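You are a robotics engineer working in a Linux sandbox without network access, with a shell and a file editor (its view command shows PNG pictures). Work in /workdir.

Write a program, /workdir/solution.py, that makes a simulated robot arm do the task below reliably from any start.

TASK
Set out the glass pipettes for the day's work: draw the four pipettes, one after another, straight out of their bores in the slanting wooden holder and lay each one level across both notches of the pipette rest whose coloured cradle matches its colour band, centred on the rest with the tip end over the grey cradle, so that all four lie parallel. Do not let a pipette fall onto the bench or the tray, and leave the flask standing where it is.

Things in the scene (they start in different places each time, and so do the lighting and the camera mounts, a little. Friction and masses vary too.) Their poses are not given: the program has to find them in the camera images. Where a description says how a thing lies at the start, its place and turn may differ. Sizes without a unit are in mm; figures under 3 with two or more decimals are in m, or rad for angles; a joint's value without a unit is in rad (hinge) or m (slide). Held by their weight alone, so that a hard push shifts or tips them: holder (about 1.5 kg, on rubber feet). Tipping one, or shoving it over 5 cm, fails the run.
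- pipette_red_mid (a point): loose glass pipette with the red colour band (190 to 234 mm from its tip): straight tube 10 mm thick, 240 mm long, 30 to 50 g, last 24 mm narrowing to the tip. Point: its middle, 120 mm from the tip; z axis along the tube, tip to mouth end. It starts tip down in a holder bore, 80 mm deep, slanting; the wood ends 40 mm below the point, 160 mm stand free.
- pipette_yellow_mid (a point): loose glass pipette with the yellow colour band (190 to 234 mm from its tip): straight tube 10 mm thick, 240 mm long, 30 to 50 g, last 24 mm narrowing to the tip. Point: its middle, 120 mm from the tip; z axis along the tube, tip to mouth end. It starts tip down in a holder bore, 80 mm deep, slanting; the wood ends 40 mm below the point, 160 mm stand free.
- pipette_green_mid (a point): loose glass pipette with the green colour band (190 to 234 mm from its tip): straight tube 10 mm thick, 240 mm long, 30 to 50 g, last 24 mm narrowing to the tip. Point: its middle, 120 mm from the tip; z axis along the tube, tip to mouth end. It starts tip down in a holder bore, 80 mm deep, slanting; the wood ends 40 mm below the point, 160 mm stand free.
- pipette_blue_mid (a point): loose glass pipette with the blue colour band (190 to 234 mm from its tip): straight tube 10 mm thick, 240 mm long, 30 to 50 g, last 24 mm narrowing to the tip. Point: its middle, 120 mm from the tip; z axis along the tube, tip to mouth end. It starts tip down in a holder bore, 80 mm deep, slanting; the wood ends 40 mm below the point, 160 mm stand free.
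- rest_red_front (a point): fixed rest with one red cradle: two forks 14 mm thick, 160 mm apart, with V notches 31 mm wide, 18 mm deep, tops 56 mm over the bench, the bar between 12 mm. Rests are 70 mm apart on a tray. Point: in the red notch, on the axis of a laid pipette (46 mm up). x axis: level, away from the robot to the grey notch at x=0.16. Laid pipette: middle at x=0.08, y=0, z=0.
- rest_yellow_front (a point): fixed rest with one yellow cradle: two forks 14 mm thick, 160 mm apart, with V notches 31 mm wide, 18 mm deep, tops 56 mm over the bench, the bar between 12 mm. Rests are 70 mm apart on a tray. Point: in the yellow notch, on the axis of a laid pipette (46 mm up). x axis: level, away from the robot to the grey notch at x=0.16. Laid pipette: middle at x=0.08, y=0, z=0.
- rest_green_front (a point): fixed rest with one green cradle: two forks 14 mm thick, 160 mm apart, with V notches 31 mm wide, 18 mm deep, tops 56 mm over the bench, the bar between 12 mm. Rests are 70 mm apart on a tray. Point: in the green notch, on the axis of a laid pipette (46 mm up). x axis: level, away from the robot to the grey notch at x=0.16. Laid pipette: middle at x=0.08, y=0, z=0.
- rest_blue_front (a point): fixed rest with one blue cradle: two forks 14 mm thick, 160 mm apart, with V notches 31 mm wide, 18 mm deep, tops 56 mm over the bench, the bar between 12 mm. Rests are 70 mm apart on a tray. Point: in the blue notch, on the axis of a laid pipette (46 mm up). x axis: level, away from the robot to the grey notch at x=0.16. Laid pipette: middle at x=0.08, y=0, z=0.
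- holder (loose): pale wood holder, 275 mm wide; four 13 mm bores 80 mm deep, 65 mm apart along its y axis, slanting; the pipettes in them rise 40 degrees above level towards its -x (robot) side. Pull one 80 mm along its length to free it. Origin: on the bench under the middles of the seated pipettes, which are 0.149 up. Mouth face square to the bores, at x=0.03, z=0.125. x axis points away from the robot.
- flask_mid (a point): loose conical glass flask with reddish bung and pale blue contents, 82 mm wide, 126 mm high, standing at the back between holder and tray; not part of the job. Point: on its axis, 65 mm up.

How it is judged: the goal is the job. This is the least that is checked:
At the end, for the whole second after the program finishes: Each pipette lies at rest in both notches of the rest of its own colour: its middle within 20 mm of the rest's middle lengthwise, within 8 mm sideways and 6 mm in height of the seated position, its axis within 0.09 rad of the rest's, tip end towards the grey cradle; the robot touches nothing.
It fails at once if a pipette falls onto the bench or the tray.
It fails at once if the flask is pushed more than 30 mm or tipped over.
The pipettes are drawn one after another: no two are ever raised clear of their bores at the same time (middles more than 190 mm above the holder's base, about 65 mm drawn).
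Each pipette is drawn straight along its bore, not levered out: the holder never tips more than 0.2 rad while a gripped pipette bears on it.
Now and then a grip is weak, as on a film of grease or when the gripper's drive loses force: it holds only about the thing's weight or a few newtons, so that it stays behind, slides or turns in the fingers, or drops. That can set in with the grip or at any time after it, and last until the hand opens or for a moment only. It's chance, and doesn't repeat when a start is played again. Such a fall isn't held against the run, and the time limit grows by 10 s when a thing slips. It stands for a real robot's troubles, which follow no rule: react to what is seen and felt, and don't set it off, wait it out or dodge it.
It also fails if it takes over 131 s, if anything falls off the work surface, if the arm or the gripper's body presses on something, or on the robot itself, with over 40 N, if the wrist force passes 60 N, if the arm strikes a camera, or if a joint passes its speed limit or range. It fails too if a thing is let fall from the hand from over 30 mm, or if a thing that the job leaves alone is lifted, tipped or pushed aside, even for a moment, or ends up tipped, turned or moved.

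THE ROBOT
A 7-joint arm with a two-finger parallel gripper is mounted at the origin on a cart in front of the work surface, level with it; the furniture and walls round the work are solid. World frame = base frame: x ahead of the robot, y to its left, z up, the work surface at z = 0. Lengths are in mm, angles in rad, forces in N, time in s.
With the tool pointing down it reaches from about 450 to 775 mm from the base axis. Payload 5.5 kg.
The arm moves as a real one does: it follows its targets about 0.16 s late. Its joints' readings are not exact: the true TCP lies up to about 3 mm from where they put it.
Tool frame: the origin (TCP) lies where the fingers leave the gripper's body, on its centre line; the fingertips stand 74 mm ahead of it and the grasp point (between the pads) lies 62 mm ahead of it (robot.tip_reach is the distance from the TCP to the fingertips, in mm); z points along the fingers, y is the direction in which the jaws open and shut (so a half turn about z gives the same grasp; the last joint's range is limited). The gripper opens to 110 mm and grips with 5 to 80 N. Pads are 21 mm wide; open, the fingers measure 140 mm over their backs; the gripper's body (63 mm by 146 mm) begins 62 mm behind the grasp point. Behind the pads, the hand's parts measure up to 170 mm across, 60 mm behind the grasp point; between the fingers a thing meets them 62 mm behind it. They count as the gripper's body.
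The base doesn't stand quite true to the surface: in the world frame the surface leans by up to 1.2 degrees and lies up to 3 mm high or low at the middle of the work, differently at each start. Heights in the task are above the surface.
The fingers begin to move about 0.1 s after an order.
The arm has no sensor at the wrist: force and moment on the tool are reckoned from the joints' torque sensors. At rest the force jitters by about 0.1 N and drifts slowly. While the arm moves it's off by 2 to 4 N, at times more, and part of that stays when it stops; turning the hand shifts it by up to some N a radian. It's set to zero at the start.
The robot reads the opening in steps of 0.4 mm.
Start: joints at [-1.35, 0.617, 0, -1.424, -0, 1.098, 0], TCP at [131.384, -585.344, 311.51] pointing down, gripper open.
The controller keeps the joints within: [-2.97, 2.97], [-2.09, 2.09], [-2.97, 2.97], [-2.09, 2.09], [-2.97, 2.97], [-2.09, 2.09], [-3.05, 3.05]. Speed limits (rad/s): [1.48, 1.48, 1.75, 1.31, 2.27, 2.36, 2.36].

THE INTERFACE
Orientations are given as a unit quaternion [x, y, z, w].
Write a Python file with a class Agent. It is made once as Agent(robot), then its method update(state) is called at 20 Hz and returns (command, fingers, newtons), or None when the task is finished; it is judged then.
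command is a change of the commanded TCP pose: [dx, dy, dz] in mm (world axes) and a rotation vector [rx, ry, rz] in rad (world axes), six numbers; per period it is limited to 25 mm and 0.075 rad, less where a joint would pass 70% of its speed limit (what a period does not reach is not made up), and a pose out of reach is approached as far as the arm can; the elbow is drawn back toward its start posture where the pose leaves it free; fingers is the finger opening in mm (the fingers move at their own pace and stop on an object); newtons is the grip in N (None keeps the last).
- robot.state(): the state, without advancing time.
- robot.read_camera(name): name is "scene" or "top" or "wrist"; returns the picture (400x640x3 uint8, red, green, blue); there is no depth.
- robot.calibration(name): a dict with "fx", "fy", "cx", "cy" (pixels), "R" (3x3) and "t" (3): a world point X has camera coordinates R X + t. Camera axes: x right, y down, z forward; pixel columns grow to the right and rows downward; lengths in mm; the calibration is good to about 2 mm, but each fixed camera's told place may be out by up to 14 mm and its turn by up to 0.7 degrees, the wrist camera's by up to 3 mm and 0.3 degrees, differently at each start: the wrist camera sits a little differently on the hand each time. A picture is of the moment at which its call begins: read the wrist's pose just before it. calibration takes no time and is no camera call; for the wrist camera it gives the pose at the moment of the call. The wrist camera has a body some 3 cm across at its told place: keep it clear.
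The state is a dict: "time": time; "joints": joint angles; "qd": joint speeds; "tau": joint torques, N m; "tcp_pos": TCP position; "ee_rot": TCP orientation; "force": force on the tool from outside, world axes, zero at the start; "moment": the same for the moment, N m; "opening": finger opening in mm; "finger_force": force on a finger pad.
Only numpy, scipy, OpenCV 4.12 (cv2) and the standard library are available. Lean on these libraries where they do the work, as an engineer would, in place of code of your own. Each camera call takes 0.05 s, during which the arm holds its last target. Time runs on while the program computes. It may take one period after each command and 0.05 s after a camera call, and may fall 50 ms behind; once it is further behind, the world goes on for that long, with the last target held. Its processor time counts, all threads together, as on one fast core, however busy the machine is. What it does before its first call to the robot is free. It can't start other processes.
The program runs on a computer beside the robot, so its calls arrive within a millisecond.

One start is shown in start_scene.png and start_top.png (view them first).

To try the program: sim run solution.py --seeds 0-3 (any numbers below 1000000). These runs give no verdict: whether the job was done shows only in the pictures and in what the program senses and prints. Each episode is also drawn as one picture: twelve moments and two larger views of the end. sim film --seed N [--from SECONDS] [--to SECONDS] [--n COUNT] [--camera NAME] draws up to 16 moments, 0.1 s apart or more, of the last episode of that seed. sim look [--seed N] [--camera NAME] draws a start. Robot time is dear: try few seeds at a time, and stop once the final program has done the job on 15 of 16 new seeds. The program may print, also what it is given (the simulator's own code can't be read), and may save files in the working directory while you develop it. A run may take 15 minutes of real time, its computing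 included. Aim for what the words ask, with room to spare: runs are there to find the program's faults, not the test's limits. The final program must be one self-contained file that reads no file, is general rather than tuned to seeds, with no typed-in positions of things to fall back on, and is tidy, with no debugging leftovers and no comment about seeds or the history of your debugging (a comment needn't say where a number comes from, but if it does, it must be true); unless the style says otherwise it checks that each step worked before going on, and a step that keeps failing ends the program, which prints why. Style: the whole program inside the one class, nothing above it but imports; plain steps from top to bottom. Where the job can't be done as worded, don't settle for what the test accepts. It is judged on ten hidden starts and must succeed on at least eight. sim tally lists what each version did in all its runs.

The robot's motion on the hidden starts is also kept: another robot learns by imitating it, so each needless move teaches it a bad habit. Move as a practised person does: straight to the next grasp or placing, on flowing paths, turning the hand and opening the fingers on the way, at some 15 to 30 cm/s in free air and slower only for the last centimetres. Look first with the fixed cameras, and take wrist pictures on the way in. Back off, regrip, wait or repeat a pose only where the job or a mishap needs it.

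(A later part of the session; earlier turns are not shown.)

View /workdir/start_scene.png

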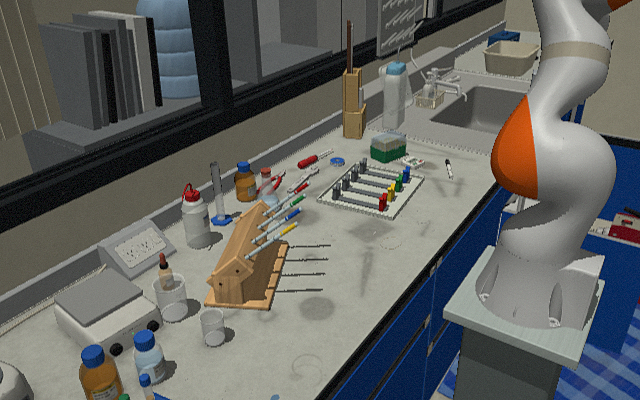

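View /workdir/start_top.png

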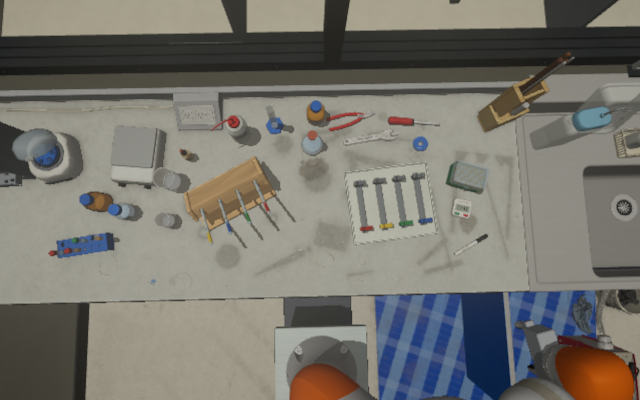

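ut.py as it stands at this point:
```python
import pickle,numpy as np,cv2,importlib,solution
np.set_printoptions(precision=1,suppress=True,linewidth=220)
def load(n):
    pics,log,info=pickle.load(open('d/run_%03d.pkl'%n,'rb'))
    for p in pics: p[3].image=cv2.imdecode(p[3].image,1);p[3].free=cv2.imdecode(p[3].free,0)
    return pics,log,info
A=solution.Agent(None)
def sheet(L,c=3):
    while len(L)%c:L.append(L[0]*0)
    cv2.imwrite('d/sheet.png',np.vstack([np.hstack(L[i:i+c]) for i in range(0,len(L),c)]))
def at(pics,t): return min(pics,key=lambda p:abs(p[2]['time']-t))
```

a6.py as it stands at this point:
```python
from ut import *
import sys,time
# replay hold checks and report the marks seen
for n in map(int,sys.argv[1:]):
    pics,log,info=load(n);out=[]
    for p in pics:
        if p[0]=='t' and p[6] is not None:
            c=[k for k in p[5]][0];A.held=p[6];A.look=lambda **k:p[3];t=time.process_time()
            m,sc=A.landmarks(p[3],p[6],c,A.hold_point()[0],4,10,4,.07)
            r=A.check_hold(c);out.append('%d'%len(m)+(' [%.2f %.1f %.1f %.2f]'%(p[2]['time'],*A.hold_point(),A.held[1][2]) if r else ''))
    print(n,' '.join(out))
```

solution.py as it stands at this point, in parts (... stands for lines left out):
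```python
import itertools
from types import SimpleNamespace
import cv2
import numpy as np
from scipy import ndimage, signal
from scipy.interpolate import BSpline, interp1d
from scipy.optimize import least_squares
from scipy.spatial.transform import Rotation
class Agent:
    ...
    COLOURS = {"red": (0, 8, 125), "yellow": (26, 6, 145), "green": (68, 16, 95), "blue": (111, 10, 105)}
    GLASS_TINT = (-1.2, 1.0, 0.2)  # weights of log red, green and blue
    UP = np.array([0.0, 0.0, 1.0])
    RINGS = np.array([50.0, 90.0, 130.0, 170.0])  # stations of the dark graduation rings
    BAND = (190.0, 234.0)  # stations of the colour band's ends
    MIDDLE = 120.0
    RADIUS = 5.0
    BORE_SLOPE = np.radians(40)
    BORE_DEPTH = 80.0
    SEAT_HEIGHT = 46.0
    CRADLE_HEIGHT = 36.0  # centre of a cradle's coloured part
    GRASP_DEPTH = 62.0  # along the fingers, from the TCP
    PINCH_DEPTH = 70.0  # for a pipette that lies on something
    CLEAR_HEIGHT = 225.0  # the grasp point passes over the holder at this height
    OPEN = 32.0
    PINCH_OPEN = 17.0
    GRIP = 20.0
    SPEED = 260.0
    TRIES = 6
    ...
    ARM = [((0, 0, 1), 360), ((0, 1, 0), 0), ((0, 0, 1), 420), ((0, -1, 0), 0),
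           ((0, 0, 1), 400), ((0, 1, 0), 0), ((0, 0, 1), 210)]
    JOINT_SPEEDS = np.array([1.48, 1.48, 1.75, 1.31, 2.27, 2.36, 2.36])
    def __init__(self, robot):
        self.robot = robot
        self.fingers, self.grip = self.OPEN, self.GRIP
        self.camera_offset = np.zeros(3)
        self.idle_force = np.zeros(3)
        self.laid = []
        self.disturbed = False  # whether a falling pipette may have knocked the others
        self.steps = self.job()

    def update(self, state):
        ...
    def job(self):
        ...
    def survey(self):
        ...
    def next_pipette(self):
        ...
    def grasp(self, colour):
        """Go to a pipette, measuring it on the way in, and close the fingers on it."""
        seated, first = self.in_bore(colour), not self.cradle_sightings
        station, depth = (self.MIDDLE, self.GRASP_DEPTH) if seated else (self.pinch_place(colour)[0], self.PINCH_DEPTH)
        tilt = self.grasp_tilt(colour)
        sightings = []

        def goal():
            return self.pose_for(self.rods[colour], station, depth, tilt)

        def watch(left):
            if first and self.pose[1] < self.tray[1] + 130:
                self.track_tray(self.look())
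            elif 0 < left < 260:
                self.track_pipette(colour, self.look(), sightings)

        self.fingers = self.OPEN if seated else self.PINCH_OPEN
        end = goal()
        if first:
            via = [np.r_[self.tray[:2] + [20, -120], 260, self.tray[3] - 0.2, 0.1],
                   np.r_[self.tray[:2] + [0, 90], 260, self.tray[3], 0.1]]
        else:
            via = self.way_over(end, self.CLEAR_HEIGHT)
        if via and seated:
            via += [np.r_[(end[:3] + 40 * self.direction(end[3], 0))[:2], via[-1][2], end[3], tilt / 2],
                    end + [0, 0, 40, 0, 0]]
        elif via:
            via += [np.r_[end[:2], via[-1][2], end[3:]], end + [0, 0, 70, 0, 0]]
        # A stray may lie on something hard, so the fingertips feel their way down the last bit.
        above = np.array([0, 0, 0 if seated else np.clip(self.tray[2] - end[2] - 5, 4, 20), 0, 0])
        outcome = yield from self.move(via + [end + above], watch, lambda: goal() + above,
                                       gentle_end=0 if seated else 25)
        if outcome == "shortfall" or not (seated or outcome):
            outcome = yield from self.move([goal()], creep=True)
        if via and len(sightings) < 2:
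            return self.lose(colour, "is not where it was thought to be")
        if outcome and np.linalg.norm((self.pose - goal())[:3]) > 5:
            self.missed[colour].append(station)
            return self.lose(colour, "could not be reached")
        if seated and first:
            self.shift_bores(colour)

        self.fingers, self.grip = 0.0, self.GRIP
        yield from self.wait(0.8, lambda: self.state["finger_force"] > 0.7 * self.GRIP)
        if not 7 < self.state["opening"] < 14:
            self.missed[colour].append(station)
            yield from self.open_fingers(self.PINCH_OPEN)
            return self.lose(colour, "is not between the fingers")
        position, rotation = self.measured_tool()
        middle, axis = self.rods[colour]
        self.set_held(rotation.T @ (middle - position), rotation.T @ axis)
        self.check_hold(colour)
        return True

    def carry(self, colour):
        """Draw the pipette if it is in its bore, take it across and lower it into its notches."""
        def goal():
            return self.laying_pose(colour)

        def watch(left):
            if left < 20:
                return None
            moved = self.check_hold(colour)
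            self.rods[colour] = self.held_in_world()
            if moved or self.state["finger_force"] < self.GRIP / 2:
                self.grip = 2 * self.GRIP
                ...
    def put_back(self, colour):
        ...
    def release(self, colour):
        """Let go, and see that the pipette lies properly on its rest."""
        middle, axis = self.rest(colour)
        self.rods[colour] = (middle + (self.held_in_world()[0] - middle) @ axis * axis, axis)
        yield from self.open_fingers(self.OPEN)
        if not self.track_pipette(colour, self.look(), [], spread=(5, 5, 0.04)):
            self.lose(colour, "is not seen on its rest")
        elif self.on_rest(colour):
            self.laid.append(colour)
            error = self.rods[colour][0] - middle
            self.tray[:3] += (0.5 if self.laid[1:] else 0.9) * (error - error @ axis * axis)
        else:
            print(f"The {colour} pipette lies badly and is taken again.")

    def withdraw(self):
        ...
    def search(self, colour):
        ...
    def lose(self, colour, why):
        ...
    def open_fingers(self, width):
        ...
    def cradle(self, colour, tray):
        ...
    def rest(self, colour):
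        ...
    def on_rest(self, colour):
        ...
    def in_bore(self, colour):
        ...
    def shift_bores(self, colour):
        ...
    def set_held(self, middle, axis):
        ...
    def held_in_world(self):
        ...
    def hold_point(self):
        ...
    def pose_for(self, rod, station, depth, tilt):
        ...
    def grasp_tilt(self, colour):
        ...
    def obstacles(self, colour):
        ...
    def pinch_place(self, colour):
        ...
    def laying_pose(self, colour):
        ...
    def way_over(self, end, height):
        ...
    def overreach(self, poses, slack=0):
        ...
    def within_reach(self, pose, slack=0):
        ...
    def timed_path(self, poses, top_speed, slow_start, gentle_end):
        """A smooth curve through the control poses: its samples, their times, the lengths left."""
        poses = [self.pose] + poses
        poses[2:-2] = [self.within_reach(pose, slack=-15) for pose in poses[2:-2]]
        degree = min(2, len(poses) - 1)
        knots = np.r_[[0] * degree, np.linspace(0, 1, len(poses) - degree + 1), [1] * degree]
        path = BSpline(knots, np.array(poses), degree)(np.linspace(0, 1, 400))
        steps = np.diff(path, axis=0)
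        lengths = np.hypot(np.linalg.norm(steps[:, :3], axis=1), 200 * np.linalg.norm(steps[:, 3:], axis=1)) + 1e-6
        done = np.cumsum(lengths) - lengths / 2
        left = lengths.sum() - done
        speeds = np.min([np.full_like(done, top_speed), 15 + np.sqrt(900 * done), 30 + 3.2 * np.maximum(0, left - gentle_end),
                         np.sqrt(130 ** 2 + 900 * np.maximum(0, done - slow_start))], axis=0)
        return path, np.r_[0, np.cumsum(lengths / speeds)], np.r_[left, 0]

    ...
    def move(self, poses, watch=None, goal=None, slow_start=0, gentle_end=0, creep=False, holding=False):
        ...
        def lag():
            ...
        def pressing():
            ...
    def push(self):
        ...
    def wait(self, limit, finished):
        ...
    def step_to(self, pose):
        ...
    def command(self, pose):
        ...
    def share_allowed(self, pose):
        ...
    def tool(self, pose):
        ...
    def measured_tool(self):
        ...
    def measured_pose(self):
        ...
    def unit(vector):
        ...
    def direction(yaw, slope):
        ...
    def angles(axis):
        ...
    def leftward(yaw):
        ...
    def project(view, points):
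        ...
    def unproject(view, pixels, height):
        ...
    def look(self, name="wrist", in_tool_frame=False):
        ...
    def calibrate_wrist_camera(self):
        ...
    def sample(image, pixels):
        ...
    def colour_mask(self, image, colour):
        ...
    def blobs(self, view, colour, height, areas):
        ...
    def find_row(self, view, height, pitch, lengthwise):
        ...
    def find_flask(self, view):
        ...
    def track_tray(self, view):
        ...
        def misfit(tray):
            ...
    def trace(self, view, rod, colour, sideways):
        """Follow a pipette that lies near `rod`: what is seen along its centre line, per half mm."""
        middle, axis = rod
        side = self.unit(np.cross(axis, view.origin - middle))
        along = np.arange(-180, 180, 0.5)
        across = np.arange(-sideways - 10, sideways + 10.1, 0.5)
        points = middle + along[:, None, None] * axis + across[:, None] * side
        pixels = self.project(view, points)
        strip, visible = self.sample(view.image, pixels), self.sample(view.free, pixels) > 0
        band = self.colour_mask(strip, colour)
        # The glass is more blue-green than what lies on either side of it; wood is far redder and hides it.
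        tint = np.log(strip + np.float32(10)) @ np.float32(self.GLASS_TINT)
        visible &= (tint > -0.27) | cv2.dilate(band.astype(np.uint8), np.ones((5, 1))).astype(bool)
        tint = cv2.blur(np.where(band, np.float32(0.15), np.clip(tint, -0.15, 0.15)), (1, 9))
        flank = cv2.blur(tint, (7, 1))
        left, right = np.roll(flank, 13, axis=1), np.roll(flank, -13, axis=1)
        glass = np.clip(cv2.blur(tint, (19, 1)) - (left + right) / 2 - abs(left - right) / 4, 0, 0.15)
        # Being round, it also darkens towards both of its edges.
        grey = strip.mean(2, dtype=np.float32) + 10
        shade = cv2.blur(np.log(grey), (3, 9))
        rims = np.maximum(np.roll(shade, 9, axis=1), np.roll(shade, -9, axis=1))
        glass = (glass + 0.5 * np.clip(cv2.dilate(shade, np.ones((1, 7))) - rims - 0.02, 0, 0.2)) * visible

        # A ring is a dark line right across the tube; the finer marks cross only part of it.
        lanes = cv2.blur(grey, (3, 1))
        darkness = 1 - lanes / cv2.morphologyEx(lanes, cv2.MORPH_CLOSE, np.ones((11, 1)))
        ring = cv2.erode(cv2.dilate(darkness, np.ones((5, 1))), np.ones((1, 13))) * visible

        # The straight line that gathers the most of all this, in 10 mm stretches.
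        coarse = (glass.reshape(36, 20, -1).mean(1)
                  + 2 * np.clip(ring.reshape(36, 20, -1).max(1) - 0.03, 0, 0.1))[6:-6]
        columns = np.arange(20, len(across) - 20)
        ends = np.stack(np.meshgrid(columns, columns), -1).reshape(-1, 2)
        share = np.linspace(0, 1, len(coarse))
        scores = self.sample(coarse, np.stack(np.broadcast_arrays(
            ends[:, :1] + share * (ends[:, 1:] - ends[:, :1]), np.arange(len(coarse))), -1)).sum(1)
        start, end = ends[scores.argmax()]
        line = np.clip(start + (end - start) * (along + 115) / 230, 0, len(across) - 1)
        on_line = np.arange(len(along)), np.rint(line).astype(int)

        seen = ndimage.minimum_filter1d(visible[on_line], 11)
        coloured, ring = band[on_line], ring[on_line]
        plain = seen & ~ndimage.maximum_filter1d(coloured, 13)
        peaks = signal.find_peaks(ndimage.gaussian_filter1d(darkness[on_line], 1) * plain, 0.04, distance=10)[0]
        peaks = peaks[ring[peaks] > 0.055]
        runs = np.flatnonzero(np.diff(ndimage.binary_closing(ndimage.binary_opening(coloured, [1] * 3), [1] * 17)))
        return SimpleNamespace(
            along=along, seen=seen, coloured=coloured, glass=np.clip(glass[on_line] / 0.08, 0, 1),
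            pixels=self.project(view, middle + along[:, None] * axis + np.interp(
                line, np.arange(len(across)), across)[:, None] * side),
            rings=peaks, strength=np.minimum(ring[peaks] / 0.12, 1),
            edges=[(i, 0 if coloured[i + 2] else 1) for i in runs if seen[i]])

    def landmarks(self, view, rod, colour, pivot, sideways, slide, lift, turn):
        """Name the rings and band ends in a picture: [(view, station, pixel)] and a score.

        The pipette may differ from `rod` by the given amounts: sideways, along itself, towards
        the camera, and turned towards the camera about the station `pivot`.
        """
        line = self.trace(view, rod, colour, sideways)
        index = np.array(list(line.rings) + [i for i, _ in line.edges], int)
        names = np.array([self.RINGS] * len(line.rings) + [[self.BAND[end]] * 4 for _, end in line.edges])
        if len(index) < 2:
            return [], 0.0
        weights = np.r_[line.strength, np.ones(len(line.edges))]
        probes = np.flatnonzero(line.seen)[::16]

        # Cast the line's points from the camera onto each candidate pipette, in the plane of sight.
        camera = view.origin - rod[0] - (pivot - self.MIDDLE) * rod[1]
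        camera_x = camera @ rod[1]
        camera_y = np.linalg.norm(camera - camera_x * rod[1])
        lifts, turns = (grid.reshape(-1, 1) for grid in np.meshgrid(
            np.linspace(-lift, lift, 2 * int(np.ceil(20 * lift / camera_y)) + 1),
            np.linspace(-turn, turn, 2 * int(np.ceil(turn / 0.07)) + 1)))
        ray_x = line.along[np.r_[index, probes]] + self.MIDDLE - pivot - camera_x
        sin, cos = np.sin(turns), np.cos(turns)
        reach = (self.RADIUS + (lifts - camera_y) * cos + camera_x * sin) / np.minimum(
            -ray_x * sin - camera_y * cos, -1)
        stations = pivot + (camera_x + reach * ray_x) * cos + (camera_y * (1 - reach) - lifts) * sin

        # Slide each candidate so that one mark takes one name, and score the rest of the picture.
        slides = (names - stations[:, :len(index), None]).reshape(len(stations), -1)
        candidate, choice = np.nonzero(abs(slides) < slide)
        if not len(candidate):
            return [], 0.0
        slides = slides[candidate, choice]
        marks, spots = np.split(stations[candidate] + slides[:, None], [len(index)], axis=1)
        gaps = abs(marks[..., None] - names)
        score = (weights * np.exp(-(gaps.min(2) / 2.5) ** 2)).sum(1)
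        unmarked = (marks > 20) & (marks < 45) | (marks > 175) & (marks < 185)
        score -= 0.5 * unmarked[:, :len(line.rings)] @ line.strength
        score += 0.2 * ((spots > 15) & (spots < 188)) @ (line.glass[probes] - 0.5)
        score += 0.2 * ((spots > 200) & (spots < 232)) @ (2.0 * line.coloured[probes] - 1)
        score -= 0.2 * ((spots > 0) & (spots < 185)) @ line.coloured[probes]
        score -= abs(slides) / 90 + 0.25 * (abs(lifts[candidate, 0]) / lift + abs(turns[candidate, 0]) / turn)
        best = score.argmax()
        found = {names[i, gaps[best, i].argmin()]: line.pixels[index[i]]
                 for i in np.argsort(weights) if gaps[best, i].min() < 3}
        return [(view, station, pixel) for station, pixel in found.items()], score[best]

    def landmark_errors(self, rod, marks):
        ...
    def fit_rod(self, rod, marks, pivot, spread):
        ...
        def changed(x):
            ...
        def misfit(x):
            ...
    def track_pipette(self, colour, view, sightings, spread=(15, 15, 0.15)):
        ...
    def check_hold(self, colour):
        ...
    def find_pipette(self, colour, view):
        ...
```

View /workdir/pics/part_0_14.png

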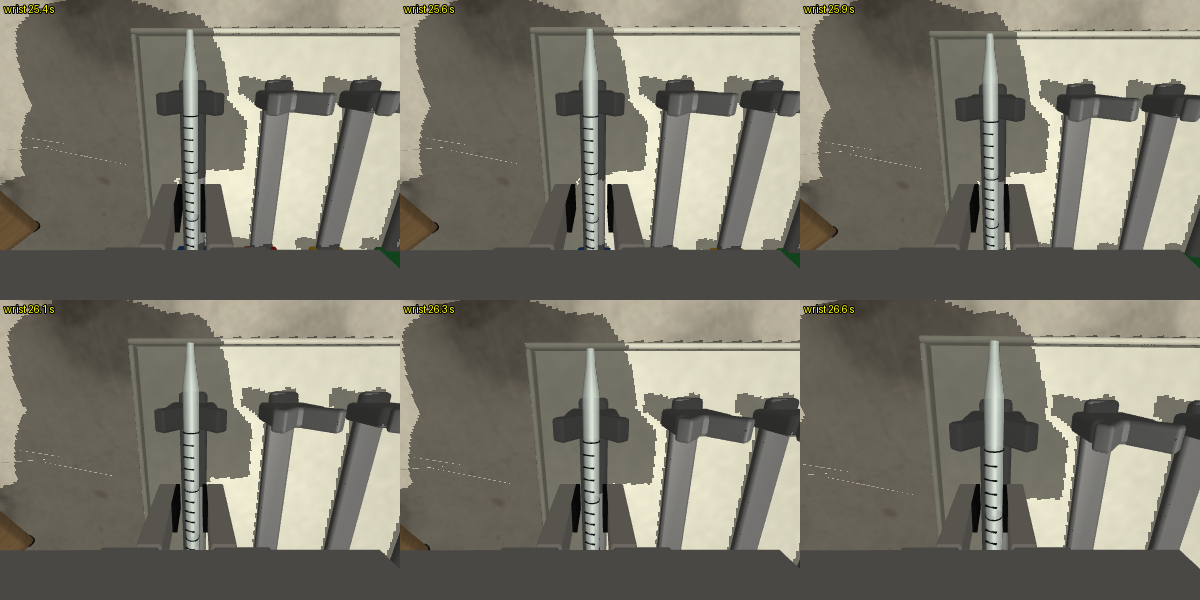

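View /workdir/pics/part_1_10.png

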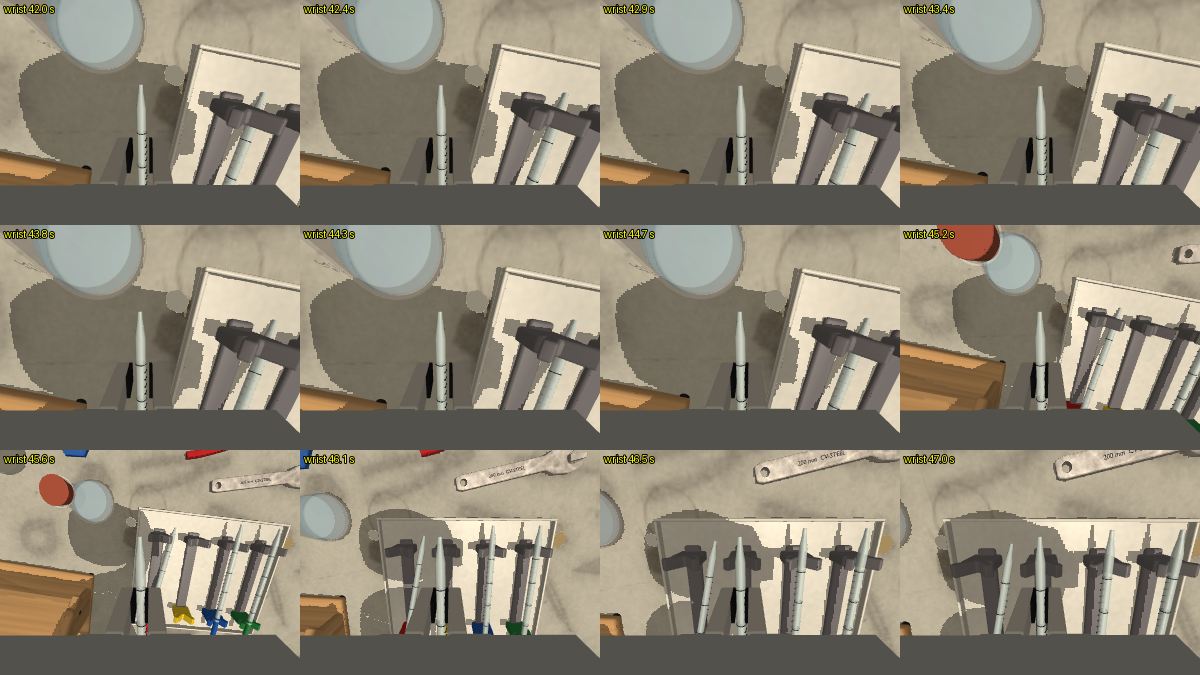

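```bash
cd /workdir; python3 - <<'E'
s=open('solution.py').read()
def rep(a,b):
    global s
    assert s.count(a)==1,(s.count(a),a)
    s=s.replace(a,b)
def between(a,b,new):
    global s
    i=s.index(a);j=s.index(b,i) if b else len(s)
    s=s[:i]+new+s[j:]
rep('''        unmarked = (marks > 20) & (marks < 45) | (marks > 175) & (marks < 185)
        score -= 0.5 * unmarked[:, :len(line.rings)] @ line.strength
''','''        lines = marks[:, :len(line.rings)]
        graduated = (lines > 45) & (lines < 175)
        off_grid = (lines - self.RINGS[0] + self.TICK / 2) % self.TICK - self.TICK / 2
        score += 0.2 * (graduated * (2 * np.exp(-(off_grid / 1.5) ** 2) - 1)) @ line.strength
        score -= 0.5 * ((lines > 20) & (lines < 185) & ~graduated) @ line.strength
''')
rep("    BAND = (","    TICK = 8.0  # pitch of the finer marks between them, which are on one side only\n    BAND = (")
rep('''        peaks = signal.find_peaks(ndimage.gaussian_filter1d(darkness[on_line], 1) * plain, 0.04, distance=10)[0]
''','''        profile = ndimage.gaussian_filter1d(darkness[on_line], 1) * plain
        peaks = signal.find_peaks(profile, 0.04, distance=10)[0]
''')
rep('''        runs = np.flatnonzero''','''        before, at, after = profile[peaks - 1], profile[peaks], profile[peaks + 1]
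        along[peaks] += 0.25 * (after - before) / (2 * at - before - after + 1e-6)
        runs = np.flatnonzero''')
rep("30 + 3.2 * np.maximum","24 + 3.2 * np.maximum")
between("        # A stray may lie on something hard","        if outcome == \"shortfall\" or not",'''        outcome = yield from self.move(via + [hover()], watch, hover, gentle_end=0 if seated else 20)
''')
rep('''        def watch(left):
            if first and''','''        def hover():
            # A stray may lie on something hard, so the fingertips feel their way down from here.
            pose = goal()
            if not seated:
                pose[2] = max(pose[2] + 4, self.tray[2] - 3)
            return pose

        def watch(left):
            if first and''')
rep('''        if via and len(sightings) < 2:''','''        if len(self.cradle_sightings) < 6:
            raise RuntimeError("the wrist camera has not seen the cradles")
        if via and len(sightings) < 2:''')
rep('''        if seated and first:
            self.shift_bores(colour)''','''        if self.held is None:
            self.shift_bores(colour)''')
rep("        self.laid = []\n","        self.held = None\n        self.laid = []\n")
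rep('''        else:
            print(f"The {colour} pipette lies badly''','''        elif abs(self.rods[colour][0][2] - middle[2]) > 8:
            self.lose(colour, "is not in its notches")
        else:
            print(f"The {colour} pipette lies badly''')
open('solution.py','w').write(s)
E
cat > a14.py <<'E'
from ut import *
# tick-facing views: relative depth error of the single-view fit
for n,c in((12,'green'),(19,'yellow'),(11,'yellow')):
    pics,log,info=load(n);A.bores=info['bores'];out=[];rng=np.random.default_rng(0)
    P=[p for p in pics if p[0]=='w' and p[1]=='wrist' and p[5].get(c) is not None and p[5][c][0][2]<20 and 100<np.linalg.norm(p[3].origin-p[5][c][0])<260]
    for p in P:
        rod=p[5][c];A.rods={c:(rod[0]+rng.uniform(-5,5,3),rod[1])}
        ok=A.track_pipette(c,p[3],[]);out.append((A.rods[c][0]-rod[0]) if ok else None)
    print(n,*out)
E
python3 a14.py; python3 a6.py 5 6 7 14 21; cat solution.py
```

```text
5 2 2 3 3 3 3 3 3 3 3 3 3 2 2 3 3 3 3 3 3 3 3 3 3 3 2 2 3 3 3 3 3 3 3 3 3 3 2 2 2 3 3 3 3 3 3 3 3 3
6 2 2 3 3 3 3 3 3 3 2 2 3 3 3 3 3 3 3 3 3 2 2 3 3 3 3 3 3 3 3 3 2 2 2 2 2 2 3 3 3 3 3 3 3 3 3 3 3 3
import itertools
from types import SimpleNamespace

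import cv2
import numpy as np
from scipy import ndimage, signal
from scipy.interpolate import BSpline, interp1d
from scipy.optimize import least_squares
from scipy.spatial.transform import Rotation


class Agent:
    """Draws four pipettes from their holder and lays each on the rest of its colour.

    A pose is (x, y, z, yaw, tilt) of the grasp point; a positive tilt points the fingers
    back at the robot. A rod is a pipette's (middle, unit axis from tip to mouth end).
    A station is a place on a pipette, in mm from its tip.
    """

    # Hue, its tolerance and the least saturation, on OpenCV's scales.
    COLOURS = {"red": (0, 8, 125), "yellow": (26, 6, 145), "green": (68, 16, 95), "blue": (111, 10, 105)}
    GLASS_TINT = (-1.2, 1.0, 0.2)  # weights of log red, green and blue
    UP = np.array([0.0, 0.0, 1.0])
    RINGS = np.array([50.0, 90.0, 130.0, 170.0])  # stations of the dark graduation rings
    TICK = 8.0  # pitch of the finer marks between them, which are on one side only
    BAND = (190.0, 234.0)  # stations of the colour band's ends
    MIDDLE = 120.0
    RADIUS = 5.0
    BORE_SLOPE = np.radians(40)
    BORE_DEPTH = 80.0
    SEAT_HEIGHT = 46.0
    CRADLE_HEIGHT = 36.0  # centre of a cradle's coloured part
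    GRASP_DEPTH = 62.0  # along the fingers, from the TCP
    PINCH_DEPTH = 70.0  # for a pipette that lies on something
    CLEAR_HEIGHT = 225.0  # the grasp point passes over the holder at this height
    OPEN = 32.0
    PINCH_OPEN = 17.0
    GRIP = 20.0
    SPEED = 260.0
    TRIES = 6
    # Each joint's axis, and the length of the link after it.
    ARM = [((0, 0, 1), 360), ((0, 1, 0), 0), ((0, 0, 1), 420), ((0, -1, 0), 0),
           ((0, 0, 1), 400), ((0, 1, 0), 0), ((0, 0, 1), 210)]
    JOINT_SPEEDS = np.array([1.48, 1.48, 1.75, 1.31, 2.27, 2.36, 2.36])

    def __init__(self, robot):
        self.robot = robot
        self.fingers, self.grip = self.OPEN, self.GRIP
        self.camera_offset = np.zeros(3)
        self.idle_force = np.zeros(3)
        self.held = None
        self.laid = []
        self.disturbed = False  # whether a falling pipette may have knocked the others
        self.steps = self.job()

    def update(self, state):
        self.state = state
        self.idle_force += np.clip(0.08 * (state["force"] - self.idle_force), -0.3, 0.3)
        try:
            return next(self.steps), self.fingers, self.grip
        except StopIteration:
            return None
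        except RuntimeError as reason:
            print(f"Stopped: {reason}")
            return None

    # ------------------------------------------------------------------ the job

    def job(self):
        self.calibrate_wrist_camera()
        self.survey()
        self.pose = self.measured_pose()
        while len(self.laid) < len(self.bores):
            for colour in self.bores:
                if self.rods[colour] is None:
                    yield from self.search(colour)
            colour = self.next_pipette()
            self.tries[colour] += 1
            if self.tries[colour] > self.TRIES:
                raise RuntimeError(f"the {colour} pipette is not laid after {self.TRIES} tries")
            if self.on_rest(colour):
                self.laid.append(colour)
            elif (yield from self.grasp(colour)) and (yield from self.carry(colour)):
                yield from self.release(colour)
            if len(self.laid) == len(self.bores):
                yield from self.withdraw()
        print("All four pipettes are laid.")

    def survey(self):
        """Find the rows of bands and cradles roughly, in the top picture."""
        view = self.look("top")
        band_out = 96.0  # from a pipette's middle to the centre of its band
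        band_height = 149 + band_out * np.sin(self.BORE_SLOPE)
        centre, yaw, colours = self.find_row(view, band_height, 65, lengthwise=False)
        axis = self.direction(yaw, self.BORE_SLOPE)
        self.bores = {
            colour: (centre + (i - 1.5) * 65 * self.leftward(yaw) - band_out * axis, axis)
            for i, colour in enumerate(colours)
        }
        centre, yaw, self.rest_order = self.find_row(view, self.CRADLE_HEIGHT, 70, lengthwise=True)
        self.tray = np.r_[centre, yaw, 0.0]  # centre of the cradles, yaw, sideways lean
        self.tray_from_top = self.tray.copy()
        self.rest_slope = 0.0
        self.flask = self.find_flask(view)
        self.cradle_sightings = []
        self.rods = dict(self.bores)
        self.tries = dict.fromkeys(colours, 0)
        self.missed = {colour: [] for colour in colours}  # stations at which a grasp has failed

    def next_pipette(self):
        """A stray that can be reached, else the bore nearest the tray, so none is carried over another."""
        waiting = [colour for colour in self.bores if colour not in self.laid]
        return min(waiting, key=lambda colour: 1 if self.in_bore(colour) else 2 * (self.pinch_place(colour)[1] > 3))

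    def grasp(self, colour):
        """Go to a pipette, measuring it on the way in, and close the fingers on it."""
        seated, first = self.in_bore(colour), not self.cradle_sightings
        station, depth = (self.MIDDLE, self.GRASP_DEPTH) if seated else (self.pinch_place(colour)[0], self.PINCH_DEPTH)
        tilt = self.grasp_tilt(colour)
        sightings = []

        def goal():
            return self.pose_for(self.rods[colour], station, depth, tilt)

        def hover():
            # A stray may lie on something hard, so the fingertips feel their way down from here.
            pose = goal()
            if not seated:
                pose[2] = max(pose[2] + 4, self.tray[2] - 3)
            return pose

        def watch(left):
            if first and self.pose[1] < self.tray[1] + 130:
                self.track_tray(self.look())
            elif 0 < left < 260:
                self.track_pipette(colour, self.look(), sightings)

        self.fingers = self.OPEN if seated else self.PINCH_OPEN
        end = goal()
        if first:
            via = [np.r_[self.tray[:2] + [20, -120], 260, self.tray[3] - 0.2, 0.1],
                   np.r_[self.tray[:2] + [0, 90], 260, self.tray[3], 0.1]]
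        else:
            via = self.way_over(end, self.CLEAR_HEIGHT)
        if via and seated:
            via += [np.r_[(end[:3] + 40 * self.direction(end[3], 0))[:2], via[-1][2], end[3], tilt / 2],
                    end + [0, 0, 40, 0, 0]]
        elif via:
            via += [np.r_[end[:2], via[-1][2], end[3:]], end + [0, 0, 70, 0, 0]]
        outcome = yield from self.move(via + [hover()], watch, hover, gentle_end=0 if seated else 20)
        if outcome == "shortfall" or not (seated or outcome):
            outcome = yield from self.move([goal()], creep=True)
        if len(self.cradle_sightings) < 6:
            raise RuntimeError("the wrist camera has not seen the cradles")
        if via and len(sightings) < 2:
            return self.lose(colour, "is not where it was thought to be")
        if outcome and np.linalg.norm((self.pose - goal())[:3]) > 5:
            self.missed[colour].append(station)
            return self.lose(colour, "could not be reached")
        if self.held is None:
            self.shift_bores(colour)

        self.fingers, self.grip = 0.0, self.GRIP
        yield from self.wait(0.8, lambda: self.state["finger_force"] > 0.7 * self.GRIP)
        if not 7 < self.state["opening"] < 14:
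            self.missed[colour].append(station)
            yield from self.open_fingers(self.PINCH_OPEN)
            return self.lose(colour, "is not between the fingers")
        position, rotation = self.measured_tool()
        middle, axis = self.rods[colour]
        self.set_held(rotation.T @ (middle - position), rotation.T @ axis)
        self.check_hold(colour)
        return True

    def carry(self, colour):
        """Draw the pipette if it is in its bore, take it across and lower it into its notches."""
        def goal():
            return self.laying_pose(colour)

        def watch(left):
            if left < 20:
                return None
            moved = self.check_hold(colour)
            self.rods[colour] = self.held_in_world()
            if moved or self.state["finger_force"] < self.GRIP / 2:
                self.grip = 2 * self.GRIP
                if self.in_bore(colour) or abs((goal() - end) * [0.01, 0.01, 0.02, 1, 1]).max() > 0.12:
                    return "slip"
            return None

        gentle_end = 0 if self.in_bore(colour) else 20
        for _ in range(2 * self.TRIES):
            self.rods[colour] = self.held_in_world()
            end = goal()
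            if self.in_bore(colour):
                seat, bore = self.bores[colour]
                along = np.r_[bore, 0, 0]
                draw = self.BORE_DEPTH - (self.rods[colour][0] - seat) @ bore
                free = self.pose + draw * along
                lifted = free + 0.25 * (end - free)
                lifted[2] = free[2] + 75
                via = [free + (20 - draw / 2) * along, free + 55 * along, lifted]
            else:
                middle, axis = self.rods[colour]
                hang = self.pose[2] - middle[2] + self.MIDDLE * abs(axis[2])
                via, draw = self.way_over(end, self.CLEAR_HEIGHT - 25 + hang), 20
            if via:
                via.append(np.r_[end[:2], min(via[-1][2], 190), end[3:]])
            via.append(end + [0, 0, 45 if via else 10, 0, 0])
            outcome = yield from self.move(via + [end], watch, goal, draw, gentle_end, holding=True)
            if outcome == "drop":
                return self.lose(colour, "has left the fingers")
            short = (self.pose - goal())[:3]
            if outcome is None or outcome == "bump" and np.linalg.norm(short[:2]) < 5 and short[2] < 18:
                return True

            print(f"The {colour} pipette: {outcome} on the way.")
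            self.check_hold(colour)
            self.rods[colour] = self.held_in_world()
            if self.in_bore(colour):
                yield from self.put_back(colour)
                return False
            if outcome == "bump":
                yield from self.move([self.pose + [0, 0, 30, 0, 0]])
            gentle_end = 20
        raise RuntimeError(f"the {colour} pipette cannot be carried to its rest")

    def put_back(self, colour):
        """Slide a badly held pipette home in its bore and let go, ready for a new grip."""
        middle, axis = self.bores[colour]
        back = max(0.0, (self.rods[colour][0] - middle) @ axis - 3)
        yield from self.move([self.pose - back * np.r_[axis, 0, 0]], gentle_end=10)
        self.check_hold(colour)
        self.rods[colour] = (middle + (self.held_in_world()[0] - middle) @ axis * axis, axis)
        yield from self.open_fingers(self.OPEN)

    def release(self, colour):
        """Let go, and see that the pipette lies properly on its rest."""
        middle, axis = self.rest(colour)
        self.rods[colour] = (middle + (self.held_in_world()[0] - middle) @ axis * axis, axis)
        yield from self.open_fingers(self.OPEN)
        if not self.track_pipette(colour, self.look(), [], spread=(5, 5, 0.04)):
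            self.lose(colour, "is not seen on its rest")
        elif self.on_rest(colour):
            self.laid.append(colour)
            error = self.rods[colour][0] - middle
            self.tray[:3] += (0.5 if self.laid[1:] else 0.9) * (error - error @ axis * axis)
        elif abs(self.rods[colour][0][2] - middle[2]) > 8:
            self.lose(colour, "is not in its notches")
        else:
            print(f"The {colour} pipette lies badly and is taken again.")

    def withdraw(self):
        """Lift the hand away; after a mishap, see that no laid pipette has been knocked."""
        if not self.disturbed:
            yield from self.move([self.pose + [0, 0, 90, 0, 0]])
            return
        self.disturbed = False
        centre = np.mean([self.rest(colour)[0] for colour in self.laid], axis=0)
        yield from self.move([self.pose + [0, 0, 90, 0, 0],
                              self.within_reach(np.r_[centre[:2] - [25, 0], 160, self.tray[3], -0.1])])
        view = self.look()
        for colour in list(self.laid):
            self.rods[colour] = self.rest(colour)
            if not (self.track_pipette(colour, view, [], spread=(5, 2, 0.02)) and self.on_rest(colour)):
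                self.laid.remove(colour)
                self.lose(colour, "is no longer on its rest")

    def search(self, colour):
        """Look for a lost pipette from above: first where it was lost, then round the bench."""
        holder = np.mean([middle for middle, _ in self.bores.values()], axis=0)
        spots = [self.pose[:2], self.rest(colour)[0][:2], holder[:2]]
        height = self.CLEAR_HEIGHT + 10
        for shift, spot in itertools.product(([-70, 0], [-110, -80], [80, 60]), spots):
            spot = spot + shift
            spot *= np.clip(np.linalg.norm(spot), 410, 690) / np.linalg.norm(spot)
            rise = [np.r_[self.pose[:2], height, self.pose[3:]]] * 2 if self.pose[2] < height - 30 else []
            yield from self.move(rise + [self.within_reach(np.r_[spot, height, self.tray[3], 0])])
            view = self.look()
            self.rods[colour] = self.find_pipette(colour, view)
            if self.rods[colour] is not None:
                return
        raise RuntimeError(f"the {colour} pipette is nowhere to be seen")

    def lose(self, colour, why):
        print(f"The {colour} pipette {why}.")
        self.rods[colour] = None
        self.disturbed = True
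        return False

    def open_fingers(self, width):
        self.fingers = width
        yield from self.wait(1.5, lambda: self.state["opening"] > width - 5)
        if self.state["opening"] < width - 5:
            raise RuntimeError("the fingers do not open")

    # ------------------------------------------------------------------ where things are

    def cradle(self, colour, tray):
        offset = (self.rest_order.index(colour) - 1.5) * 70
        return tray[:3] + offset * (self.leftward(tray[3]) + tray[4] * self.UP)
< truncated lines 304-674 >
...error, best = 15.0, None
        places = np.arange(4) - 1.5
        for patches in itertools.product(*[self.blobs(view, colour, height, (70, 1200)) for colour in self.COLOURS]):
            points = np.array([patch[0] for patch in patches])
            order = np.argsort(points[:, 1])
            left = self.unit(places @ points[order])
            error = abs(points[order] - points.mean(0) - np.outer(places * pitch, left)).max()
            if error < best_error and (np.mean([abs(patch[1] @ left) for patch in patches]) > 0.7) == lengthwise:
                best_error = error
                best = points.mean(0), np.arctan2(-left[0], left[1]), [list(self.COLOURS)[i] for i in order]
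        if best is None:
            raise RuntimeError(f"the four {'cradles' if lengthwise else 'bands'} are not in the top picture")
        return best

    def find_flask(self, view):
        """Where the flask stands: the red patch at the height of its bung with most blue below it."""
        blueness = cv2.blur(view.image[..., 2].astype(np.float32) - view.image[..., 0], (5, 5))
        circle = 26 * np.array([self.leftward(turn) for turn in np.arange(12) * np.pi / 6])
        options = [(np.median(self.sample(blueness, self.project(view, centre - 95 * self.UP + circle)[None])), *centre[:2])
                   for centre, *_ in self.blobs(view, "red", 125, (200, 1500))]
        return np.array(max(options)[1:]) if options else None

    def track_tray(self, view):
        """Refit the tray to the cradles seen so far; the top camera's error is the holder's too."""
        for colour in self.rest_order:
            expected = self.cradle(colour, self.tray)
            self.cradle_sightings += [
                (view, colour, pixel)
                for centre, _, pixel, whole in self.blobs(view, colour, expected[2], (400, 3000))
                if whole and np.linalg.norm(centre - expected) < 38]

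        def misfit(tray):
            errors = [self.project(seen, self.cradle(colour, tray)) - pixel
                      for seen, colour, pixel in self.cradle_sightings]
            return np.r_[np.ravel(errors), (tray - self.tray_from_top) / [15, 15, 6, 0.02, 0.015]]

        tray = least_squares(misfit, self.tray, loss="soft_l1", x_scale=[1, 1, 1, 0.01, 0.01], max_nfev=6).x
        self.bores = {colour: (middle + tray[:3] - self.tray[:3], axis)
                      for colour, (middle, axis) in self.bores.items()}
        self.rods.update(self.bores)
        self.tray = tray

    def trace(self, view, rod, colour, sideways):
        """Follow a pipette that lies near `rod`: what is seen along its centre line, per half mm."""
        middle, axis = rod
        side = self.unit(np.cross(axis, view.origin - middle))
        along = np.arange(-180, 180, 0.5)
        across = np.arange(-sideways - 10, sideways + 10.1, 0.5)
        points = middle + along[:, None, None] * axis + across[:, None] * side
        pixels = self.project(view, points)
        strip, visible = self.sample(view.image, pixels), self.sample(view.free, pixels) > 0
        band = self.colour_mask(strip, colour)
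        # The glass is more blue-green than what lies on either side of it; wood is far redder and hides it.
        tint = np.log(strip + np.float32(10)) @ np.float32(self.GLASS_TINT)
        visible &= (tint > -0.27) | cv2.dilate(band.astype(np.uint8), np.ones((5, 1))).astype(bool)
        tint = cv2.blur(np.where(band, np.float32(0.15), np.clip(tint, -0.15, 0.15)), (1, 9))
        flank = cv2.blur(tint, (7, 1))
        left, right = np.roll(flank, 13, axis=1), np.roll(flank, -13, axis=1)
        glass = np.clip(cv2.blur(tint, (19, 1)) - (left + right) / 2 - abs(left - right) / 4, 0, 0.15)
        # Being round, it also darkens towards both of its edges.
        grey = strip.mean(2, dtype=np.float32) + 10
        shade = cv2.blur(np.log(grey), (3, 9))
        rims = np.maximum(np.roll(shade, 9, axis=1), np.roll(shade, -9, axis=1))
        glass = (glass + 0.5 * np.clip(cv2.dilate(shade, np.ones((1, 7))) - rims - 0.02, 0, 0.2)) * visible

        # A ring is a dark line right across the tube; the finer marks cross only part of it.
        lanes = cv2.blur(grey, (3, 1))
        darkness = 1 - lanes / cv2.morphologyEx(lanes, cv2.MORPH_CLOSE, np.ones((11, 1)))
        ring = cv2.erode(cv2.dilate(darkness, np.ones((5, 1))), np.ones((1, 13))) * visible

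        # The straight line that gathers the most of all this, in 10 mm stretches.
        coarse = (glass.reshape(36, 20, -1).mean(1)
                  + 2 * np.clip(ring.reshape(36, 20, -1).max(1) - 0.03, 0, 0.1))[6:-6]
        columns = np.arange(20, len(across) - 20)
        ends = np.stack(np.meshgrid(columns, columns), -1).reshape(-1, 2)
        share = np.linspace(0, 1, len(coarse))
        scores = self.sample(coarse, np.stack(np.broadcast_arrays(
            ends[:, :1] + share * (ends[:, 1:] - ends[:, :1]), np.arange(len(coarse))), -1)).sum(1)
        start, end = ends[scores.argmax()]
        line = np.clip(start + (end - start) * (along + 115) / 230, 0, len(across) - 1)
        on_line = np.arange(len(along)), np.rint(line).astype(int)

        seen = ndimage.minimum_filter1d(visible[on_line], 11)
        coloured, ring = band[on_line], ring[on_line]
        plain = seen & ~ndimage.maximum_filter1d(coloured, 13)
        profile = ndimage.gaussian_filter1d(darkness[on_line], 1) * plain
        peaks = signal.find_peaks(profile, 0.04, distance=10)[0]
        peaks = peaks[ring[peaks] > 0.055]
        before, at, after = profile[peaks - 1], profile[peaks], profile[peaks + 1]
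        along[peaks] += 0.25 * (after - before) / (2 * at - before - after + 1e-6)
        runs = np.flatnonzero(np.diff(ndimage.binary_closing(ndimage.binary_opening(coloured, [1] * 3), [1] * 17)))
        return SimpleNamespace(
            along=along, seen=seen, coloured=coloured, glass=np.clip(glass[on_line] / 0.08, 0, 1),
            pixels=self.project(view, middle + along[:, None] * axis + np.interp(
                line, np.arange(len(across)), across)[:, None] * side),
            rings=peaks, strength=np.minimum(ring[peaks] / 0.12, 1),
            edges=[(i, 0 if coloured[i + 2] else 1) for i in runs if seen[i]])

    def landmarks(self, view, rod, colour, pivot, sideways, slide, lift, turn):
        """Name the rings and band ends in a picture: [(view, station, pixel)] and a score.

        The pipette may differ from `rod` by the given amounts: sideways, along itself, towards
        the camera, and turned towards the camera about the station `pivot`.
        """
        line = self.trace(view, rod, colour, sideways)
        index = np.array(list(line.rings) + [i for i, _ in line.edges], int)
        names = np.array([self.RINGS] * len(line.rings) + [[self.BAND[end]] * 4 for _, end in line.edges])
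        if len(index) < 2:
            return [], 0.0
        weights = np.r_[line.strength, np.ones(len(line.edges))]
        probes = np.flatnonzero(line.seen)[::16]

        # Cast the line's points from the camera onto each candidate pipette, in the plane of sight.
        camera = view.origin - rod[0] - (pivot - self.MIDDLE) * rod[1]
        camera_x = camera @ rod[1]
        camera_y = np.linalg.norm(camera - camera_x * rod[1])
        lifts, turns = (grid.reshape(-1, 1) for grid in np.meshgrid(
            np.linspace(-lift, lift, 2 * int(np.ceil(20 * lift / camera_y)) + 1),
            np.linspace(-turn, turn, 2 * int(np.ceil(turn / 0.07)) + 1)))
        ray_x = line.along[np.r_[index, probes]] + self.MIDDLE - pivot - camera_x
        sin, cos = np.sin(turns), np.cos(turns)
        reach = (self.RADIUS + (lifts - camera_y) * cos + camera_x * sin) / np.minimum(
            -ray_x * sin - camera_y * cos, -1)
        stations = pivot + (camera_x + reach * ray_x) * cos + (camera_y * (1 - reach) - lifts) * sin

        # Slide each candidate so that one mark takes one name, and score the rest of the picture.
        slides = (names - stations[:, :len(index), None]).reshape(len(stations), -1)
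        candidate, choice = np.nonzero(abs(slides) < slide)
        if not len(candidate):
            return [], 0.0
        slides = slides[candidate, choice]
        marks, spots = np.split(stations[candidate] + slides[:, None], [len(index)], axis=1)
        gaps = abs(marks[..., None] - names)
        score = (weights * np.exp(-(gaps.min(2) / 2.5) ** 2)).sum(1)
        lines = marks[:, :len(line.rings)]
        graduated = (lines > 45) & (lines < 175)
        off_grid = (lines - self.RINGS[0] + self.TICK / 2) % self.TICK - self.TICK / 2
        score += 0.2 * (graduated * (2 * np.exp(-(off_grid / 1.5) ** 2) - 1)) @ line.strength
        score -= 0.5 * ((lines > 20) & (lines < 185) & ~graduated) @ line.strength
        score += 0.2 * ((spots > 15) & (spots < 188)) @ (line.glass[probes] - 0.5)
        score += 0.2 * ((spots > 200) & (spots < 232)) @ (2.0 * line.coloured[probes] - 1)
        score -= 0.2 * ((spots > 0) & (spots < 185)) @ line.coloured[probes]
        score -= abs(slides) / 90 + 0.25 * (abs(lifts[candidate, 0]) / lift + abs(turns[candidate, 0]) / turn)
        best = score.argmax()
        found = {names[i, gaps[best, i].argmin()]: line.pixels[index[i]]
                 for i in np.argsort(weights) if gaps[best, i].min() < 3}
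        return [(view, station, pixel) for station, pixel in found.items()], score[best]

    def landmark_errors(self, rod, marks):
        """Pixel errors of landmarks, which lie on the side of the tube that faces the camera."""
        origins = np.array([view.origin for view, _, _ in marks])
        points = rod[0] + np.outer([station - self.MIDDLE for _, station, _ in marks], rod[1])
        facing = origins - points
        points += self.RADIUS * self.unit(facing - np.outer(facing @ rod[1], rod[1]))
        local = np.einsum("nij,nj->ni", [view.rotation for view, _, _ in marks], points - origins)
        lens = marks[0][0]
        return local[:, :2] / local[:, 2:] * lens.focal + lens.centre - [pixel for _, _, pixel in marks]

    def fit_rod(self, rod, marks, pivot, spread):
        """Fit a rod to landmarks. spread: expected change along, sideways, up, in yaw, in slope."""
        side = self.unit(np.cross(self.UP, rod[1]))
        frame = np.array([rod[1], side, np.cross(rod[1], side)])
        point = rod[0] + (pivot - self.MIDDLE) * rod[1]
        blurs = np.array([[view.blur] for view, _, _ in marks])

        def changed(x):
            change = x * spread
            axis = self.unit(np.r_[np.cos(change[4]), change[3], np.sin(change[4])] @ frame)
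            return point + change[:3] @ frame - (pivot - self.MIDDLE) * axis, axis

        def misfit(x):
            errors = (self.landmark_errors(changed(x), marks) / blurs).ravel()
            return np.r_[errors / (1 + (errors / 3) ** 2) ** 0.25, x]

        return changed(least_squares(misfit, np.zeros(5), method="lm", max_nfev=90, xtol=1e-4, ftol=1e-4).x)

    def track_pipette(self, colour, view, sightings, spread=(15, 15, 0.15)):
        """Add a picture to the sightings of a pipette at rest, and refit it to the latest of them."""
        rod = self.rods[colour]
        seated = self.in_bore(colour)
        marks, score = self.landmarks(view, rod, colour, self.MIDDLE, 15, 20, *((20, 0.05) if seated else (35, 0.3)))
        if len(marks) < 2 or score < 1.5:
            return False
        sightings.append(marks)
        slide, lift, turn = spread
        if seated:
            rod, turn = (rod[0], self.bores[colour][1]), 0.01
        self.rods[colour] = self.fit_rod(
            rod, sum(sightings[-5:], []), self.MIDDLE, np.array([slide, slide, lift, 2 * turn, turn]))
        return True

    def check_hold(self, colour):
        """Measure how the pipette sits in the fingers. True if it has moved there."""
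        view = self.look(in_tool_frame=True)
        station, depth = self.hold_point()
        before = self.held[1]
        marks, _ = self.landmarks(view, self.held, colour, station, 4, 10, 4, 0.07)
        if len(marks) >= 2 and np.sort(abs(self.landmark_errors(self.held, marks)[:, 1]))[1] < 3:
            return False
        marks, score = self.landmarks(view, self.held, colour, station, 5, 110, 12, 0.9)
        if len(marks) < 2 or score < 1.5:
            return False
        self.set_held(*self.fit_rod(self.held, marks, station, np.array([40, 2, 3, 0.04, 0.1])))
        shift = np.subtract(self.hold_point(), (station, depth))
        return np.linalg.norm(shift) > 3 or np.linalg.norm(self.held[1] - before) > 0.1

    def find_pipette(self, colour, view):
        """The best pipette that any patch of its colour can be the band of, or None."""
        band_centre = 216.0
        guesses = [self.bores[colour], self.rest(colour)]
        logs = np.log(cv2.GaussianBlur(view.image, (0, 0), 1) + np.float32(10))
        stripes = sum(np.minimum(cv2.morphologyEx(logs @ np.float32(mix), cv2.MORPH_TOPHAT, np.ones((13, 13))), 0.1)
                      for mix in (self.GLASS_TINT, (0.1, 0.1, 0.1)))
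        for _, _, pixel, _ in self.blobs(view, colour, 25.0, (40, 3000)):
            # The tube runs from the band along one of the clearest stripes that leave it.
            rays = cv2.warpPolar(stripes, (130, 180), tuple(pixel), 130, cv2.WARP_FILL_OUTLIERS)[:, 20:].mean(1)
            peaks = np.flatnonzero(rays == ndimage.maximum_filter1d(rays, 9, mode="wrap"))
            for bearing, height in itertools.product(peaks[np.argsort(-rays[peaks])[:2]] * np.pi / 90, (25.0, 120.0)):
                band, tube = self.unproject(view, pixel + np.outer([0, 50], [np.cos(bearing), np.sin(bearing)]), height)
                axis = self.unit(band - tube)
                guesses.append((band - (band_centre - self.MIDDLE) * axis, axis))
        best_score, best = 4.0, None
        for rod in guesses:
            marks, score = self.landmarks(view, rod, colour, band_centre, 14, 30, 60, 0.85)
            if len(marks) >= 4 and score > best_score:
                middle, axis = self.fit_rod(rod, marks, band_centre, np.array([60, 30, 60, 0.2, 0.3]))
                if middle[2] - 100 * abs(axis[2]) > self.tray[2] - self.CRADLE_HEIGHT - 15:  # not under the bench
                    best_score, best = score, (middle, axis)
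        return best
Traceback (most recent call last):
  File "/workdir/a14.py", line 8, in <module>
    ok=A.track_pipette(c,p[3],[]);out.append((A.rods[c][0]-rod[0]) if ok else None)
  File "/workdir/solution.py", line 859, in track_pipette
    self.rods[colour] = self.fit_rod(
                        ~~~~~~~~~~~~^
  File "/workdir/solution.py", line 835, in fit_rod
    blurs = np.array([[view.blur] for view, _, _ in marks])
                       ^^^^^^^^^
AttributeError: 'types.SimpleNamespace' object has no attribute 'blur'
Traceback (most recent call last):
  File "/workdir/a6.py", line 10, in <module>
    r=A.check_hold(c);out.append('%d'%len(m)+(' [%.2f %.1f %.1f %.2f]'%(p[2]['time'],*A.hold_point(),A.held[1][2]) if r else ''))
  File "/workdir/solution.py", line 874, in check_hold
    self.set_held(*self.fit_rod(self.held, marks, station, np.array([40, 2, 3, 0.04, 0.1])))
                   ~~~~~~~~~~~~^^^^^^^^^^^^^^^^^^^^^^^^^^^^^^^^^^^^^^^^^^^^^^^^^^^^^^^^^^^^
  File "/workdir/solution.py", line 835, in fit_rod
    blurs = np.array([[view.blur] for view, _, _ in marks])
                       ^^^^^^^^^
AttributeError: 'types.SimpleNamespace' object has no attribute 'blur'
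```

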